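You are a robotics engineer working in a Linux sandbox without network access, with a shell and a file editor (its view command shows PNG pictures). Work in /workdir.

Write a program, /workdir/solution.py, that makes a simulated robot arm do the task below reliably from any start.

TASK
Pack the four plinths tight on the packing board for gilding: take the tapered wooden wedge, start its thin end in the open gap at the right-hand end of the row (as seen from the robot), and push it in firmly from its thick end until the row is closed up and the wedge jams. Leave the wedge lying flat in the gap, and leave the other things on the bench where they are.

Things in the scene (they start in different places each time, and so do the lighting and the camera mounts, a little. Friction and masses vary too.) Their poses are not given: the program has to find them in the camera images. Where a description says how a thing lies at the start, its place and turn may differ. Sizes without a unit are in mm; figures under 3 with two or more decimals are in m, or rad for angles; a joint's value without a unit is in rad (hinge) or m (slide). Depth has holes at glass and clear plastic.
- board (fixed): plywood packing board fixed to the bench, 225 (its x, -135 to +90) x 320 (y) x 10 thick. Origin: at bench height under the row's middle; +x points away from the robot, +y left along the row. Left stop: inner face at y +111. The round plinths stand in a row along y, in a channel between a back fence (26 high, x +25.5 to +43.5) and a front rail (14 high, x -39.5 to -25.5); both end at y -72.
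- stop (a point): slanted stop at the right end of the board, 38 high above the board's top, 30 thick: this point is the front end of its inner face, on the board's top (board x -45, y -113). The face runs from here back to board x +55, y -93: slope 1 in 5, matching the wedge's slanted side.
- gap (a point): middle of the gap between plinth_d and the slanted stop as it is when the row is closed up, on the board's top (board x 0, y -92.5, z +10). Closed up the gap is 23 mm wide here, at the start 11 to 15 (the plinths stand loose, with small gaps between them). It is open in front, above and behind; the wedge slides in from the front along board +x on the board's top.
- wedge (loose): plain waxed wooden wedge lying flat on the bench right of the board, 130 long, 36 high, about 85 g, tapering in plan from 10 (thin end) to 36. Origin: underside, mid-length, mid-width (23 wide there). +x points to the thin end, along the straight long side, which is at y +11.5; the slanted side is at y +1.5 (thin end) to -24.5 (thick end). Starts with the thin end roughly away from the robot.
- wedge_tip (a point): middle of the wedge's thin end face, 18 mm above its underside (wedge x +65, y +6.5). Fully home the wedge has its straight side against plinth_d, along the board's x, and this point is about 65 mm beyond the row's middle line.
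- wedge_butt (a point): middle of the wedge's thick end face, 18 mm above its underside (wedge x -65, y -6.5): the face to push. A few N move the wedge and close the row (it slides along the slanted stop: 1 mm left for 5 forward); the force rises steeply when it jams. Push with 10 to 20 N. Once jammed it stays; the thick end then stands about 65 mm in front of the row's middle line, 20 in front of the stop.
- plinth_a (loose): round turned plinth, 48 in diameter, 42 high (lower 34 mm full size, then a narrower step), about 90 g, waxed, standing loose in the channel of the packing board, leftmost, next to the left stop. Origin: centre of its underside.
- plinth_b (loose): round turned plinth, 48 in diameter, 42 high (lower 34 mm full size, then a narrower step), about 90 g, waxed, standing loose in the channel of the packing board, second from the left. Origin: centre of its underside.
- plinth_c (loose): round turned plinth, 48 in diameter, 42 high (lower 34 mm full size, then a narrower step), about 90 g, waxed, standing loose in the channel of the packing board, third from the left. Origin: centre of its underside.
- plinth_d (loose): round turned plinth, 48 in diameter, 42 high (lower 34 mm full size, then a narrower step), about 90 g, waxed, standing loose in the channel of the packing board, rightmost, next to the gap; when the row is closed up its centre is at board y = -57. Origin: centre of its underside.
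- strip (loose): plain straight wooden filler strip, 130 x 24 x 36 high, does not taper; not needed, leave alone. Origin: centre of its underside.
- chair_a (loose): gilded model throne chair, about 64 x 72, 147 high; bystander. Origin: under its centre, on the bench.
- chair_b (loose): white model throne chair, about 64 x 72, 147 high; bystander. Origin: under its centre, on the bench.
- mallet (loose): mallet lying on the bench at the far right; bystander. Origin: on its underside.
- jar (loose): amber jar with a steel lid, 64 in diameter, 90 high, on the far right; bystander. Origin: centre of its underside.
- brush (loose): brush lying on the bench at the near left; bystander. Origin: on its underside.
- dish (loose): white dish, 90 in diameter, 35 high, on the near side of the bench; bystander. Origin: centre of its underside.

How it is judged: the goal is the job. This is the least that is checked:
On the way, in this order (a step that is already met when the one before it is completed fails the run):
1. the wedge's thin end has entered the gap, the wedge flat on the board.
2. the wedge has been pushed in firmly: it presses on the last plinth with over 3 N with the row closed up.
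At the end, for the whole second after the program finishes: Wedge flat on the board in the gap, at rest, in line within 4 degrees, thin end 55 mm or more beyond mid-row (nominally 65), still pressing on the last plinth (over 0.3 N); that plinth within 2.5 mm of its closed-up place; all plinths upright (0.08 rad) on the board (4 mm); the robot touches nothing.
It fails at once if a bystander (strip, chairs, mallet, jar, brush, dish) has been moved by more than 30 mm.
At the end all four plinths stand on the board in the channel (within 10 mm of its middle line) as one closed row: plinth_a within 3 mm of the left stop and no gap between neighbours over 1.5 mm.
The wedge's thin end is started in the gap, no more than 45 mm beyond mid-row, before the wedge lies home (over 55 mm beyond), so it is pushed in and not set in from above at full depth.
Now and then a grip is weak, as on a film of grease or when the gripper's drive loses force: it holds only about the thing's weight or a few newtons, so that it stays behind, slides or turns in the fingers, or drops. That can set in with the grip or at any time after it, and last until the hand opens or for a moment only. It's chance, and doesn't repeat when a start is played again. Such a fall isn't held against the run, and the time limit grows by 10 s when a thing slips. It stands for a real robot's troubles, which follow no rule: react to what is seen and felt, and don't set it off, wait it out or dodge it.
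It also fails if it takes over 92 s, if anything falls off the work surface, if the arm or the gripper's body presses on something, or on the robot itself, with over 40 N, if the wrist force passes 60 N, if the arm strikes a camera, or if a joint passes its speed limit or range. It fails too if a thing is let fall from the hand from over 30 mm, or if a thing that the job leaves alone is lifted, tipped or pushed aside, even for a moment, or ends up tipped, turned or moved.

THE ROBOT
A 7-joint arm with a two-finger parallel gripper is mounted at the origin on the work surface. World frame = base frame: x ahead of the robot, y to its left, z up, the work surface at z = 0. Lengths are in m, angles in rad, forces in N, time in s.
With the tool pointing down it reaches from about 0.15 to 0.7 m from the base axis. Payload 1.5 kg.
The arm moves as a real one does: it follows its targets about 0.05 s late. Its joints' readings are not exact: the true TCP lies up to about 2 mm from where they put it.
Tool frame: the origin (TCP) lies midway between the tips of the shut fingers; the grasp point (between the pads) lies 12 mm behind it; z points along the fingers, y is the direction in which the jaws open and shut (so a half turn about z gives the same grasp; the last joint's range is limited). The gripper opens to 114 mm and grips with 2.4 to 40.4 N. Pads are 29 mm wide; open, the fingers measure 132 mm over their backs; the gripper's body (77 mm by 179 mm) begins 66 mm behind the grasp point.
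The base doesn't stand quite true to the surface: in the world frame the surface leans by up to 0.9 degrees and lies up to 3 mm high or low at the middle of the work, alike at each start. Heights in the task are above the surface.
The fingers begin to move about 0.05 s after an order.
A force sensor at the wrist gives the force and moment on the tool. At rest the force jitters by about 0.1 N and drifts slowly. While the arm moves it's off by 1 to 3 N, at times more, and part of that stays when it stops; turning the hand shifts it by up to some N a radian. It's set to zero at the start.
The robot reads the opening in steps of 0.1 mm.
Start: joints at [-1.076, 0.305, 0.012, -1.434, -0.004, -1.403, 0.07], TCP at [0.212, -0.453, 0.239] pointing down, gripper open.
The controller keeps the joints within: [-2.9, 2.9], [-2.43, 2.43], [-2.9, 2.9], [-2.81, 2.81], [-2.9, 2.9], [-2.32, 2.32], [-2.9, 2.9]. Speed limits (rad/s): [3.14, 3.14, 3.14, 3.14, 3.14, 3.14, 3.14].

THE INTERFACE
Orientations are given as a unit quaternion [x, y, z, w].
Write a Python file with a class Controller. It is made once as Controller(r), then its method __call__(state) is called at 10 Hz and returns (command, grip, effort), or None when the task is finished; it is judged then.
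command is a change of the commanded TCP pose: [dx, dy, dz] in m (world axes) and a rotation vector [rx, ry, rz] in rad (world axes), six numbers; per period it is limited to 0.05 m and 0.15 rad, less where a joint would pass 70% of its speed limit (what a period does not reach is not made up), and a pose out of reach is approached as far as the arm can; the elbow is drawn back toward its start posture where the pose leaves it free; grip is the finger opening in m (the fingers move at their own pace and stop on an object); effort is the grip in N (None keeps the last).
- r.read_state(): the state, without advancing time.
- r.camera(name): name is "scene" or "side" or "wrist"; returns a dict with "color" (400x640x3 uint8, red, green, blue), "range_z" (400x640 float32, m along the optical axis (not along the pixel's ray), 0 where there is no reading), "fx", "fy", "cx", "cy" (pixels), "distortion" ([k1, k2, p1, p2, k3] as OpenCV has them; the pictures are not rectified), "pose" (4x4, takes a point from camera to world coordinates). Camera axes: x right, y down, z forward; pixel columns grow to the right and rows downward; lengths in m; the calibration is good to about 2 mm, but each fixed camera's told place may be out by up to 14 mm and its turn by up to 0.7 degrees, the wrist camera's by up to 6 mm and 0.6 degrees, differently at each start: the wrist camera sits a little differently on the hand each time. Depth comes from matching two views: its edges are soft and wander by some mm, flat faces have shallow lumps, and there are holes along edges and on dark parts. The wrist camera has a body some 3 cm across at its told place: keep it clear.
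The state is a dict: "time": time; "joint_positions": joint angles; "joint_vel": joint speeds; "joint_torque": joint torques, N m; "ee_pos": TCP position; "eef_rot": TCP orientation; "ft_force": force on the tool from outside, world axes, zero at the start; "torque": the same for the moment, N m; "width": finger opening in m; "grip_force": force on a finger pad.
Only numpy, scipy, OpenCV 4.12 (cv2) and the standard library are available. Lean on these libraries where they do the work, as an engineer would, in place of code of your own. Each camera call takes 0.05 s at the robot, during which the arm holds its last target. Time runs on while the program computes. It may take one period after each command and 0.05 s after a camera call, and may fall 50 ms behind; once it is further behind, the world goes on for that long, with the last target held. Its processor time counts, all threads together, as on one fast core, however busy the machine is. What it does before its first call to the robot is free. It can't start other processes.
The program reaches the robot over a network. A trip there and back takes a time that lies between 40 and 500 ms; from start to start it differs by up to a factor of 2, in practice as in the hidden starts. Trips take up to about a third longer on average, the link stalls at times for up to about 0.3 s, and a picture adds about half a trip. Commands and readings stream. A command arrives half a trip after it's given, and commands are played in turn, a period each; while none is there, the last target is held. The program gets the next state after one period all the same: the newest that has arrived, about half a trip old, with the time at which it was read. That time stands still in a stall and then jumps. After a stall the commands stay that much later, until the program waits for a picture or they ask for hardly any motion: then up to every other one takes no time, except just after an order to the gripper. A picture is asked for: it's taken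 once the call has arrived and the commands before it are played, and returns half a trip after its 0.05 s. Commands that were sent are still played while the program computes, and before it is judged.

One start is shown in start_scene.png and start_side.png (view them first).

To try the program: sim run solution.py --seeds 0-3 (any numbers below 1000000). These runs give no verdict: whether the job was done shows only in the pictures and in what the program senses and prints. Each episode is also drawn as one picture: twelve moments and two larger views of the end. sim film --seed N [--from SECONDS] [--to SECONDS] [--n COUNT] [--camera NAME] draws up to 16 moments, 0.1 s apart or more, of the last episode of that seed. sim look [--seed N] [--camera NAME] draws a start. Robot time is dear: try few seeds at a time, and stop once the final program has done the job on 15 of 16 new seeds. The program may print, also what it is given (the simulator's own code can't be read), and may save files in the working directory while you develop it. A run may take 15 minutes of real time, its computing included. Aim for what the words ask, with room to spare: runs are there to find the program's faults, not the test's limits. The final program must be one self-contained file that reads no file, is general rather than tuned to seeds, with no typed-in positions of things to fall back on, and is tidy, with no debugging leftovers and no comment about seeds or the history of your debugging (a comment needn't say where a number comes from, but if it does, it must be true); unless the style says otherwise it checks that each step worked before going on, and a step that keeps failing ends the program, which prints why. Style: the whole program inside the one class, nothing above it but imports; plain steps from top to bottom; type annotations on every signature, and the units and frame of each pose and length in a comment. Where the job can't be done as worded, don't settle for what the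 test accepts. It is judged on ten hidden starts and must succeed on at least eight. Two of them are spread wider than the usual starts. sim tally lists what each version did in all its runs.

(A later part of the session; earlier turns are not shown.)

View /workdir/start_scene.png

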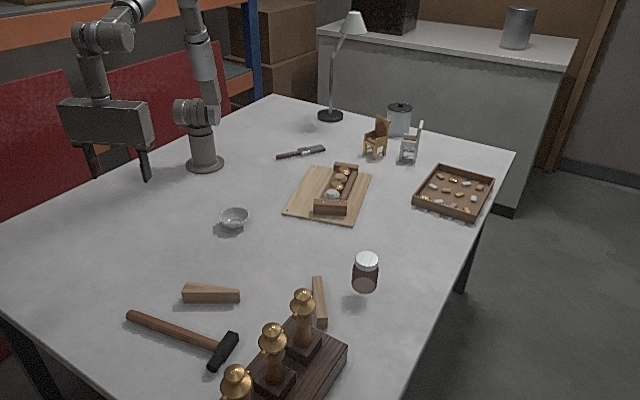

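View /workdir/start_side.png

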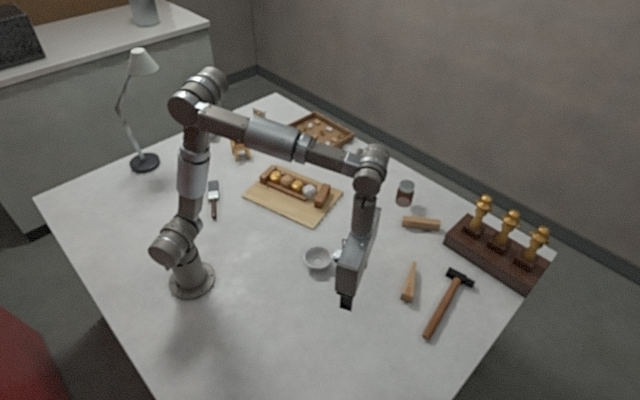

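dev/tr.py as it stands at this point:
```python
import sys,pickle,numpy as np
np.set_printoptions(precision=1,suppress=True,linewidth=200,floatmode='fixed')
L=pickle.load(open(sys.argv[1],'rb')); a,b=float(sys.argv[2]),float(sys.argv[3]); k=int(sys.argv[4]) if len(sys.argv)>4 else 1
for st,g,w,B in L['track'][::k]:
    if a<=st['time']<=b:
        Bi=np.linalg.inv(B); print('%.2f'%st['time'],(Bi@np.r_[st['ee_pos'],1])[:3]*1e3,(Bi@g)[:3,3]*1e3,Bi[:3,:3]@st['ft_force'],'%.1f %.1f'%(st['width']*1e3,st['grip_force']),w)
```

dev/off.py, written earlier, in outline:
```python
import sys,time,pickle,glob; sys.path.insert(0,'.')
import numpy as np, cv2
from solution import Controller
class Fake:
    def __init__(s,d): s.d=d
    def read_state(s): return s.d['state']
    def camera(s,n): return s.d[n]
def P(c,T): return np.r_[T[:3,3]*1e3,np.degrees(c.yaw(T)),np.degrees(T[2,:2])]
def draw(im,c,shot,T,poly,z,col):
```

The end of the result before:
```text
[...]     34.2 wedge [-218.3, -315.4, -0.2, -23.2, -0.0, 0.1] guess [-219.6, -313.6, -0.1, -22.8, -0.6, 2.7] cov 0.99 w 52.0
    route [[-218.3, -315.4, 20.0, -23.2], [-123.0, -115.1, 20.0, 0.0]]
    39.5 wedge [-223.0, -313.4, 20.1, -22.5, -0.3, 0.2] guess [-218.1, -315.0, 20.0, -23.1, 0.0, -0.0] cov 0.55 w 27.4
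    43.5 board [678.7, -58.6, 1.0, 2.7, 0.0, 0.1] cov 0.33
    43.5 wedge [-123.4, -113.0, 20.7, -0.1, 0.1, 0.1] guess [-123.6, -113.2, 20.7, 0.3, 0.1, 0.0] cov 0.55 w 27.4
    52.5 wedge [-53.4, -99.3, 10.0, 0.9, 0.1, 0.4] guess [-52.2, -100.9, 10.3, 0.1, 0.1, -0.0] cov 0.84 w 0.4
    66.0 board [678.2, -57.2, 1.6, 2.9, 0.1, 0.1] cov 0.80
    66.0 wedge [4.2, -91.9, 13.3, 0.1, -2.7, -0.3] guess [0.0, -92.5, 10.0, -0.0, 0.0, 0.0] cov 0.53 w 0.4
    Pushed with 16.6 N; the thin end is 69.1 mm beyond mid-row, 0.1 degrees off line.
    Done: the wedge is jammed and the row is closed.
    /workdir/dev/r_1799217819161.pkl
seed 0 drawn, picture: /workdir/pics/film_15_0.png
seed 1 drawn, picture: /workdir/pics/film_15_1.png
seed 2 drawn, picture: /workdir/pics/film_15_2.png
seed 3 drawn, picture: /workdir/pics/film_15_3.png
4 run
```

```bash
cd /workdir; python3 dev/tr.py dev/r_1799217819161.pkl 44 66 2; python3 dev/tr.py dev/r_1799217819161.pkl 0 7 3
cat > dev/sh.py <<'E'
import sys; sys.path.insert(0,'dev')
from off import *
ims=[]
for f in sys.argv[1:]:
    L=pickle.load(open(f,'rb')); c=Controller(Fake(G[0]))
    for i,fix,B,w,g in L['fits']:
        sh=dict(L['shots'][i][2]); im=sh['color'][...,::-1].copy()
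        c.calibrate_wrist_camera(); sh['pose']=sh['pose']@np.linalg.inv(c.mount)@fix@c.mount
        draw(im,c,sh,B,c.PLATE,.01,(0,255,0)); draw(im,c,sh,B,c.STOP,.048,(0,255,0))
        draw(im,c,sh,g if w is None else w,c.WEDGE,.036,(255,0,0) if w is None else (0,0,255)); cv2.putText(im,'%.1f'%L['shots'][i][1]['time'],(5,390),0,.7,(0,255,255)); ims.append(im)
while len(ims)%3: ims.append(ims[0]*0)
cv2.imwrite('dev/a.png',np.vstack([np.hstack(ims[i:i+3]) for i in range(0,len(ims),3)]))
E
python3 dev/sh.py dev/r_1799217819161.pkl
```

View /workdir/dev/a.png

```text
44.17 [-135.2 -114.0   38.4] [-110.1 -111.1   38.4] [-0.9  0.2 -1.4] 27.4 19.9 start_in_gap/move
44.38 [-123.9 -112.8   38.4] [-104.0 -110.2   38.4] [ 0.6  0.2 -1.2] 27.4 19.9 start_in_gap/move
44.58 [-114.1 -112.0   38.4] [-103.2 -110.0   37.6] [-0.3  0.3 -1.4] 27.4 19.9 start_in_gap/move
44.73 [-107.5 -111.2   38.4] [-103.2 -110.0   32.8] [ 0.0 -0.1 -1.3] 27.4 19.9 start_in_gap/move
44.96 [-102.9 -109.4   38.4] [-103.2 -110.0   29.8] [-0.2  0.0 -1.3] 27.4 19.9 start_in_gap/move
45.17 [-102.2 -108.7   36.2] [-102.4 -109.9   29.8] [ 0.2  0.3 -1.7] 27.4 19.9 start_in_gap/move
45.38 [-101.3 -109.9   31.5] [-100.0 -109.4   29.8] [ 0.5  0.1 -1.3] 27.4 19.9 start_in_gap/move
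45.58 [-102.4 -110.4   30.0] [ -96.2 -108.7   29.8] [-0.1 -0.1 -1.3] 27.4 19.9 start_in_gap/move
45.78 [-103.2 -108.8   28.4] [ -91.4 -107.7   29.8] [ 0.1  0.0 -1.5] 27.4 19.9 start_in_gap/move
45.98 [ -99.3 -108.2   29.1] [ -86.1 -106.6   29.8] [ 0.1  0.4 -1.3] 27.4 19.9 start_in_gap/move
46.18 [ -93.0 -107.8   29.6] [ -80.6 -105.5   29.8] [ 0.2  0.3 -1.4] 27.4 19.9 start_in_gap/move
46.38 [ -88.5 -107.2   29.7] [ -75.4 -104.5   29.8] [ 0.3  0.4 -1.1] 27.4 19.9 start_in_gap/move
46.54 [ -84.3 -106.9   29.8] [ -71.1 -103.6   29.8] [-0.0 -0.1 -1.9] 27.4 19.9 start_in_gap/move
46.76 [ -78.1 -105.1   29.8] [ -68.0 -103.0   29.8] [ 0.0  0.2 -1.0] 27.4 19.9 start_in_gap/move
46.98 [ -72.9 -103.8   29.7] [ -66.4 -102.7   29.8] [-0.2  0.2 -1.3] 27.4 19.9 start_in_gap/move
47.17 [ -69.3 -103.3   29.8] [ -66.2 -102.6   29.8] [ 0.6 -0.2 -1.4] 27.4 19.9 start_in_gap/put_down/settle
47.38 [ -66.9 -102.8   29.8] [ -66.2 -102.6   29.8] [-0.2 -0.0 -1.5] 27.4 19.9 start_in_gap/put_down/settle
47.55 [ -66.1 -102.4   29.8] [ -66.2 -102.6   29.8] [ 0.0 -0.1 -1.6] 27.4 19.9 start_in_gap/put_down/settle
47.77 [ -65.9 -102.1   29.8] [ -66.2 -102.6   28.3] [ 0.1 -0.2 -1.4] 27.4 19.9 start_in_gap/put_down/move
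47.96 [ -65.7 -101.6   29.7] [ -66.2 -102.6   27.8] [ 0.3 -0.0 -1.4] 27.4 19.9 start_in_gap/put_down/settle
48.18 [ -65.9 -101.5   29.3] [ -66.2 -102.6   27.8] [ 0.2  0.2 -1.4] 27.4 19.9 start_in_gap/put_down/settle
48.36 [ -65.4 -101.9   28.6] [ -66.2 -102.6   27.8] [ 0.3  0.5 -0.1] 27.4 19.9 start_in_gap/put_down/settle
48.57 [ -65.4 -101.9   28.6] [ -66.2 -102.6   27.8] [ 0.2  0.4 -0.4] 27.4 19.9 start_in_gap/put_down/set_fingers
48.78 [ -65.4 -101.9   28.5] [ -66.2 -102.6   27.8] [0.3 0.4 0.6] 27.4 19.9 start_in_gap/put_down/set_fingers
48.93 [ -65.4 -102.0   28.3] [ -66.2 -102.6   27.8] [ 0.3  0.2 -0.5] 29.9 0.0 start_in_gap/put_down/set_fingers
49.17 [ -65.4 -102.4   28.0] [ -66.2 -102.6   29.1] [ 0.5  0.1 -0.5] 50.8 0.0 start_in_gap/move
49.37 [ -65.7 -102.7   27.7] [ -66.2 -102.6   39.0] [ 0.1  0.2 -0.3] 52.0 0.0 start_in_gap/move
49.58 [ -65.9 -103.0   27.7] [ -66.2 -102.6   54.2] [ 0.4 -0.0 -0.3] 52.0 0.0 start_in_gap/move
49.78 [ -69.3 -102.2   28.0] [ -66.2 -102.6   67.5] [-0.1 -0.2 -1.5] 52.0 0.0 start_in_gap/move
49.98 [ -67.6 -102.9   42.7] [ -66.2 -102.6   72.8] [ 0.7 -0.7 -1.4] 52.0 0.0 start_in_gap/move
50.18 [ -66.6 -103.2   61.3] [ -72.3 -103.2   72.6] [ 0.1  0.5 -0.4] 52.0 0.0 start_in_gap/move
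50.37 [ -66.0 -102.4   71.1] [ -88.8 -104.7   72.0] [-0.3  0.5 -0.3] 52.0 0.0 start_in_gap/move
50.57 [ -65.3 -101.9   74.2] [-110.4 -106.7   71.2] [0.0 0.2 0.3] 46.6 0.0 start_in_gap/move
50.76 [-75.1 -98.7  73.1] [-130.2 -108.5   70.5] [-0.1  0.2 -0.6] 25.8 0.0 start_in_gap/move
50.95 [ -93.6 -101.0   72.7] [-142.0 -109.6   70.1] [ 0.5  0.9 -0.2] 4.3 0.0 start_in_gap/move
51.17 [-118.8 -103.7   72.1] [-143.6 -109.8   70.0] [-0.8  0.4 -0.3] 0.4 0.0 start_in_gap/settle
51.34 [-134.6 -107.3   71.7] [-143.6 -109.8   70.0] [-0.2 -0.6 -0.6] 0.4 0.0 start_in_gap/settle
51.55 [-142.8 -108.8   70.7] [-143.6 -109.8   70.0] [ 0.6 -0.0 -0.8] 0.4 0.0 start_in_gap/settle
51.77 [-143.2 -109.1   70.4] [-143.6 -109.8   70.0] [ 0.2  0.3 -0.6] 0.4 0.0 start_in_gap/settle
52.63 [-143.5 -109.6   70.2] [-143.2 -109.2   67.5] [ 0.2  0.3 -0.5] 0.4 0.0 drive_home/move
52.83 [-143.5 -109.6   70.2] [-142.7 -108.7   65.0] [ 0.2  0.2 -0.6] 0.4 0.0 drive_home/move
53.03 [-143.0 -109.8   69.8] [-142.7 -108.7   62.4] [ 0.3  0.3 -0.7] 0.4 0.0 drive_home/move
53.23 [-142.9 -109.9   67.3] [-142.7 -108.8   55.3] [ 0.5  0.4 -0.7] 0.4 0.0 drive_home/move
53.41 [-142.8 -109.7   64.8] [-142.7 -108.8   45.2] [ 0.2 -0.2 -0.2] 0.4 0.0 drive_home/move
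53.61 [-142.6 -109.2   60.3] [-142.7 -108.8   34.5] [ 0.4 -0.4 -0.3] 0.4 0.0 drive_home/move
53.82 [-142.6 -108.6   51.0] [-142.7 -108.8   25.7] [ 0.3 -0.3 -0.4] 0.4 0.0 drive_home/move
53.99 [-142.6 -108.5   41.7] [-142.8 -108.8   20.7] [-0.1 -0.5 -0.4] 0.4 0.0 drive_home/move
54.23 [-142.6 -108.5   29.8] [-142.8 -108.8   20.0] [ 0.1  0.4 -0.7] 0.4 0.0 drive_home/settle
54.37 [-142.7 -108.4   24.3] [-142.8 -108.8   20.0] [ 0.6  0.5 -0.2] 0.4 0.0 drive_home/settle
54.58 [-142.6 -108.3   20.2] [-142.8 -108.8   20.0] [-0.0  0.1 -0.3] 0.4 0.0 drive_home/settle
54.83 [-142.5 -108.4   20.0] [-142.8 -108.8   20.0] [ 0.2  0.1 -0.3] 0.4 0.0 drive_home/push/resting_force
55.03 [-142.4 -108.2   20.0] [-142.8 -108.8   20.0] [ 0.1  0.2 -0.4] 0.4 0.0 drive_home/push/resting_force
55.23 [-142.4 -108.1   20.0] [-138.8 -108.0   20.0] [ 0.1  0.1 -0.4] 0.4 0.0 drive_home/push
55.42 [-142.4 -108.1   20.0] [-134.8 -107.2   20.0] [ 0.1  0.2 -0.4] 0.4 0.0 drive_home/push
55.63 [-142.8 -107.1   18.5] [-130.8 -106.4   20.0] [-0.2  0.6 -0.7] 0.4 0.0 drive_home/push
55.81 [-138.4 -107.4   19.2] [-126.8 -105.6   20.0] [ 0.1  0.3 -0.9] 0.4 0.0 drive_home/push
56.02 [-133.4 -106.8   19.8] [-122.8 -104.8   20.0] [ 0.6 -0.2 -0.1] 0.4 0.0 drive_home/push
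56.23 [-129.1 -105.8   19.8] [-118.8 -104.0   20.0] [-0.2  0.2 -0.4] 0.4 0.1 drive_home/push
56.41 [-125.2 -105.0   19.9] [-114.8 -103.2   20.0] [ 0.1  0.2 -0.3] 0.4 0.1 drive_home/push
56.63 [-120.6 -104.1   19.9] [-110.8 -102.4   20.0] [-0.4  0.5 -0.5] 0.4 0.1 drive_home/push
56.83 [-116.6 -103.3   20.0] [-106.8 -101.6   20.0] [-0.0 -0.1 -0.7] 0.4 0.2 drive_home/push
57.03 [-112.6 -102.6   20.0] [-102.8 -100.8   20.0] [-0.3 -0.1 -0.3] 0.4 0.2 drive_home/push
57.22 [-109.0 -101.8   20.0] [ -98.8 -100.0   20.0] [-0.8  0.2  0.1] 0.4 0.3 drive_home/push
57.42 [-104.7 -101.0   20.0] [-94.8 -99.2  20.0] [-0.7 -0.1 -0.4] 0.4 0.3 drive_home/push
57.61 [-101.1 -100.2   20.0] [-90.8 -98.4  20.0] [-0.4  0.2 -0.5] 0.4 0.3 drive_home/push
57.83 [-96.9 -99.5  19.9] [-86.8 -97.6  20.0] [-0.9 -0.5 -0.7] 0.4 0.4 drive_home/push
58.03 [-92.6 -98.5  19.9] [-82.8 -96.8  20.0] [-0.8 -0.1 -1.1] 0.4 0.4 drive_home/push
58.20 [-89.2 -97.8  20.0] [-78.8 -96.0  20.0] [-0.8 -0.0 -0.3] 0.4 0.4 drive_home/push
58.43 [-84.5 -96.8  20.0] [-77.6 -95.8  20.0] [-0.5 -0.1 -0.8] 0.4 0.4 drive_home/push
58.55 [-82.2 -96.4  20.0] [-76.4 -95.5  20.0] [-0.6 -0.2 -0.1] 0.4 0.4 drive_home/push
58.80 [-78.2 -95.6  20.0] [-75.2 -95.3  20.0] [-0.9  0.2 -0.1] 0.4 0.6 drive_home/push
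59.03 [-77.0 -95.3  20.0] [-74.0 -95.0  20.0] [-1.0 -0.2  0.1] 0.4 0.7 drive_home/push
59.22 [-76.1 -95.2  20.0] [-72.8 -94.8  20.0] [-1.7 -0.2  0.4] 0.4 0.9 drive_home/push
59.43 [-75.7 -95.1  19.8] [-71.6 -94.6  20.0] [-3.4  0.1  1.3] 0.4 1.7 drive_home/push
59.62 [-75.3 -95.0  19.7] [-70.4 -94.3  20.0] [-5.0  0.3  2.7] 0.4 2.6 drive_home/push
59.82 [-75.1 -95.1  19.5] [-69.2 -94.1  20.0] [-6.0  0.8  3.0] 0.4 3.1 drive_home/push
60.00 [-74.9 -95.1  19.4] [-68.0 -93.8  20.0] [-6.8  1.0  3.3] 0.4 3.4 drive_home/push
60.23 [-74.7 -95.2  19.2] [-66.8 -93.6  20.0] [-7.6  1.5  3.3] 0.4 3.8 drive_home/push
60.42 [-74.5 -95.2  19.0] [-65.6 -93.4  20.0] [-8.6  1.7  4.1] 0.4 4.3 drive_home/push
60.62 [-74.1 -95.2  19.0] [-64.4 -93.1  20.0] [-9.2  1.8  4.6] 0.4 4.7 drive_home/push
60.83 [-73.8 -95.2  18.8] [-63.2 -92.9  20.0] [-10.2   1.9   5.2] 0.4 5.2 drive_home/push
60.97 [-73.8 -95.3  18.7] [-62.0 -92.6  20.0] [-11.0   1.9   5.6] 0.4 5.5 drive_home/push
61.23 [-73.7 -95.3  18.5] [-60.8 -92.4  20.0] [-12.6   1.9   6.1] 0.4 6.1 drive_home/push
61.43 [-73.7 -95.4  18.4] [-59.6 -92.2  20.0] [-13.4   2.1   7.4] 0.4 6.8 drive_home/push
61.62 [-73.7 -95.5  18.2] [-59.0 -92.0  20.0] [-14.4   2.3   7.6] 0.4 7.3 drive_home/push/resting_force
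61.77 [-73.6 -95.6  18.0] [-59.0 -92.0  20.0] [-15.1   2.3   7.6] 0.4 7.6 drive_home/push/resting_force
62.02 [-73.5 -95.7  17.7] [-59.0 -92.0  20.0] [-16.3   2.8   8.3] 0.4 8.3 drive_home/push/resting_force
62.20 [-73.5 -95.7  17.7] [-59.0 -92.0  20.0] [-16.4   2.7   8.3] 0.4 8.3 drive_home/push/resting_force
62.43 [-73.5 -95.7  17.7] [-60.0 -92.0  19.9] [-16.5   2.7   8.4] 0.4 8.3 drive_home/move
62.57 [-73.5 -95.7  17.7] [-66.4 -92.0  19.4] [-16.6   2.7   8.4] 0.4 8.4 drive_home/move
62.82 [-73.5 -95.7  17.7] [-72.9 -92.0  18.9] [-16.6   2.8   8.2] 0.4 8.3 drive_home/move
63.03 [-73.5 -96.3  16.6] [-73.5 -92.1  20.4] [-15.1   2.0   7.4] 0.4 7.4 drive_home/move
63.23 [-73.6 -96.3  15.8] [-70.4 -92.5  32.2] [-7.3 -0.8  3.1] 0.4 3.7 drive_home/move
63.38 [-73.6 -96.2  15.7] [-65.0 -93.1  52.6] [-3.8 -1.7  0.7] 0.4 2.0 drive_home/move
63.63 [-73.8 -88.9  20.4] [-58.9 -93.9  76.2] [-2.8 -0.2 -2.3] 0.4 1.4 drive_home/move
63.83 [-73.7 -89.2  35.7] [-53.5 -94.6  96.6] [-5.8  0.7 -3.9] 0.4 3.1 drive_home/move
64.03 [-58.5 -92.8  60.5] [-50.4 -94.9 108.4] [ 4.7 -3.0 -0.7] 0.4 0.0 drive_home/move
64.22 [-51.2 -88.0  87.4] [-50.0 -95.0 110.0] [ 1.2 -0.4 -1.4] 0.4 0.0 drive_home/settle
64.41 [-47.0 -90.4 107.1] [-50.0 -95.0 110.0] [-0.1 -0.4  0.0] 0.4 0.0 drive_home/settle
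64.62 [-46.8 -92.3 113.0] [-50.0 -95.0 110.0] [ 0.4  0.4 -0.5] 0.4 0.0 drive_home/settle
64.83 [-48.0 -93.3 110.8] [-50.0 -95.0 110.0] [-0.1  0.3 -0.5] 0.4 0.0 drive_home/settle
65.03 [-49.1 -94.5 110.2] [-50.0 -95.0 110.0] [ 0.1  0.3 -0.5] 0.4 0.0 drive_home/settle
65.23 [-49.7 -95.7 110.2] [-50.0 -95.0 110.0] [ 0.0  0.1 -0.6] 0.4 0.0 drive_home/settle
65.41 [-49.4 -96.3 109.6] [-49.7 -96.2 109.5] [ 0.2  0.3 -0.5] 0.4 0.0 
0.00 [-479.7 -380.6  249.7] [-478.0 -379.8  249.9] [0.0 0.0 0.0] 114.2 0.0 survey/move
1.43 [-479.5 -380.4  249.6] [-453.9 -369.1  252.6] [ 0.3 -0.1 -0.7] 114.2 0.0 survey/move
1.73 [-475.3 -377.8  251.3] [-403.9 -346.8  258.2] [ 0.3 -0.6  0.1] 89.0 0.0 survey/move
2.02 [-433.3 -360.8  258.7] [-334.6 -315.8  265.9] [-0.8  0.5  0.0] 55.5 0.0 survey/move
2.32 [-380.0 -336.8  268.4] [-254.8 -280.3  274.8] [ 0.9 -0.7 -0.9] 52.0 0.0 survey/move
2.58 [-324.5 -310.0  275.0] [-175.1 -244.7  283.8] [-0.0  1.1 -2.7] 52.0 0.0 survey/move
2.92 [-231.2 -269.9  284.7] [-105.7 -213.8  291.5] [-0.5  0.2 -1.6] 52.0 0.0 survey/move
3.22 [-154.4 -235.3  293.5] [ -55.8 -191.5  297.1] [-0.1 -1.2 -0.5] 52.0 0.0 survey/move
3.49 [ -94.2 -208.3  300.3] [ -31.6 -180.7  299.8] [-0.2 -0.2 -0.2] 52.0 0.0 survey/move
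3.83 [ -46.3 -186.5  305.5] [ -30.0 -180.0  300.0] [ 1.1  0.2 -0.8] 52.0 0.0 survey/trim/settle
4.12 [ -31.9 -179.2  306.5] [ -30.0 -180.0  300.0] [ 0.1  0.4 -0.4] 52.0 0.0 survey/trim/settle
4.42 [ -34.0 -183.0  304.9] [ -30.0 -180.0  300.0] [-0.1  0.2 -0.5] 52.0 0.0 survey/trim/settle
4.70 [ -33.8 -183.7  304.3] [ -30.0 -180.0  300.0] [ 0.1  0.3 -0.4] 52.0 0.0 survey/trim/settle
5.01 [ -32.8 -182.1  304.2] [ -30.0 -180.0  300.0] [-0.1  0.2 -0.8] 52.0 0.0 survey/trim/settle
5.26 [ -32.7 -182.2  304.2] [ -30.4 -180.3  300.6] [ 0.0  0.1 -0.8] 52.0 0.0 survey/trim/move
6.78 [ -33.1 -168.0  286.9] [ -35.5 -173.5  283.7] [ 0.2  0.2 -0.5] 52.0 0.0 pick/move
```

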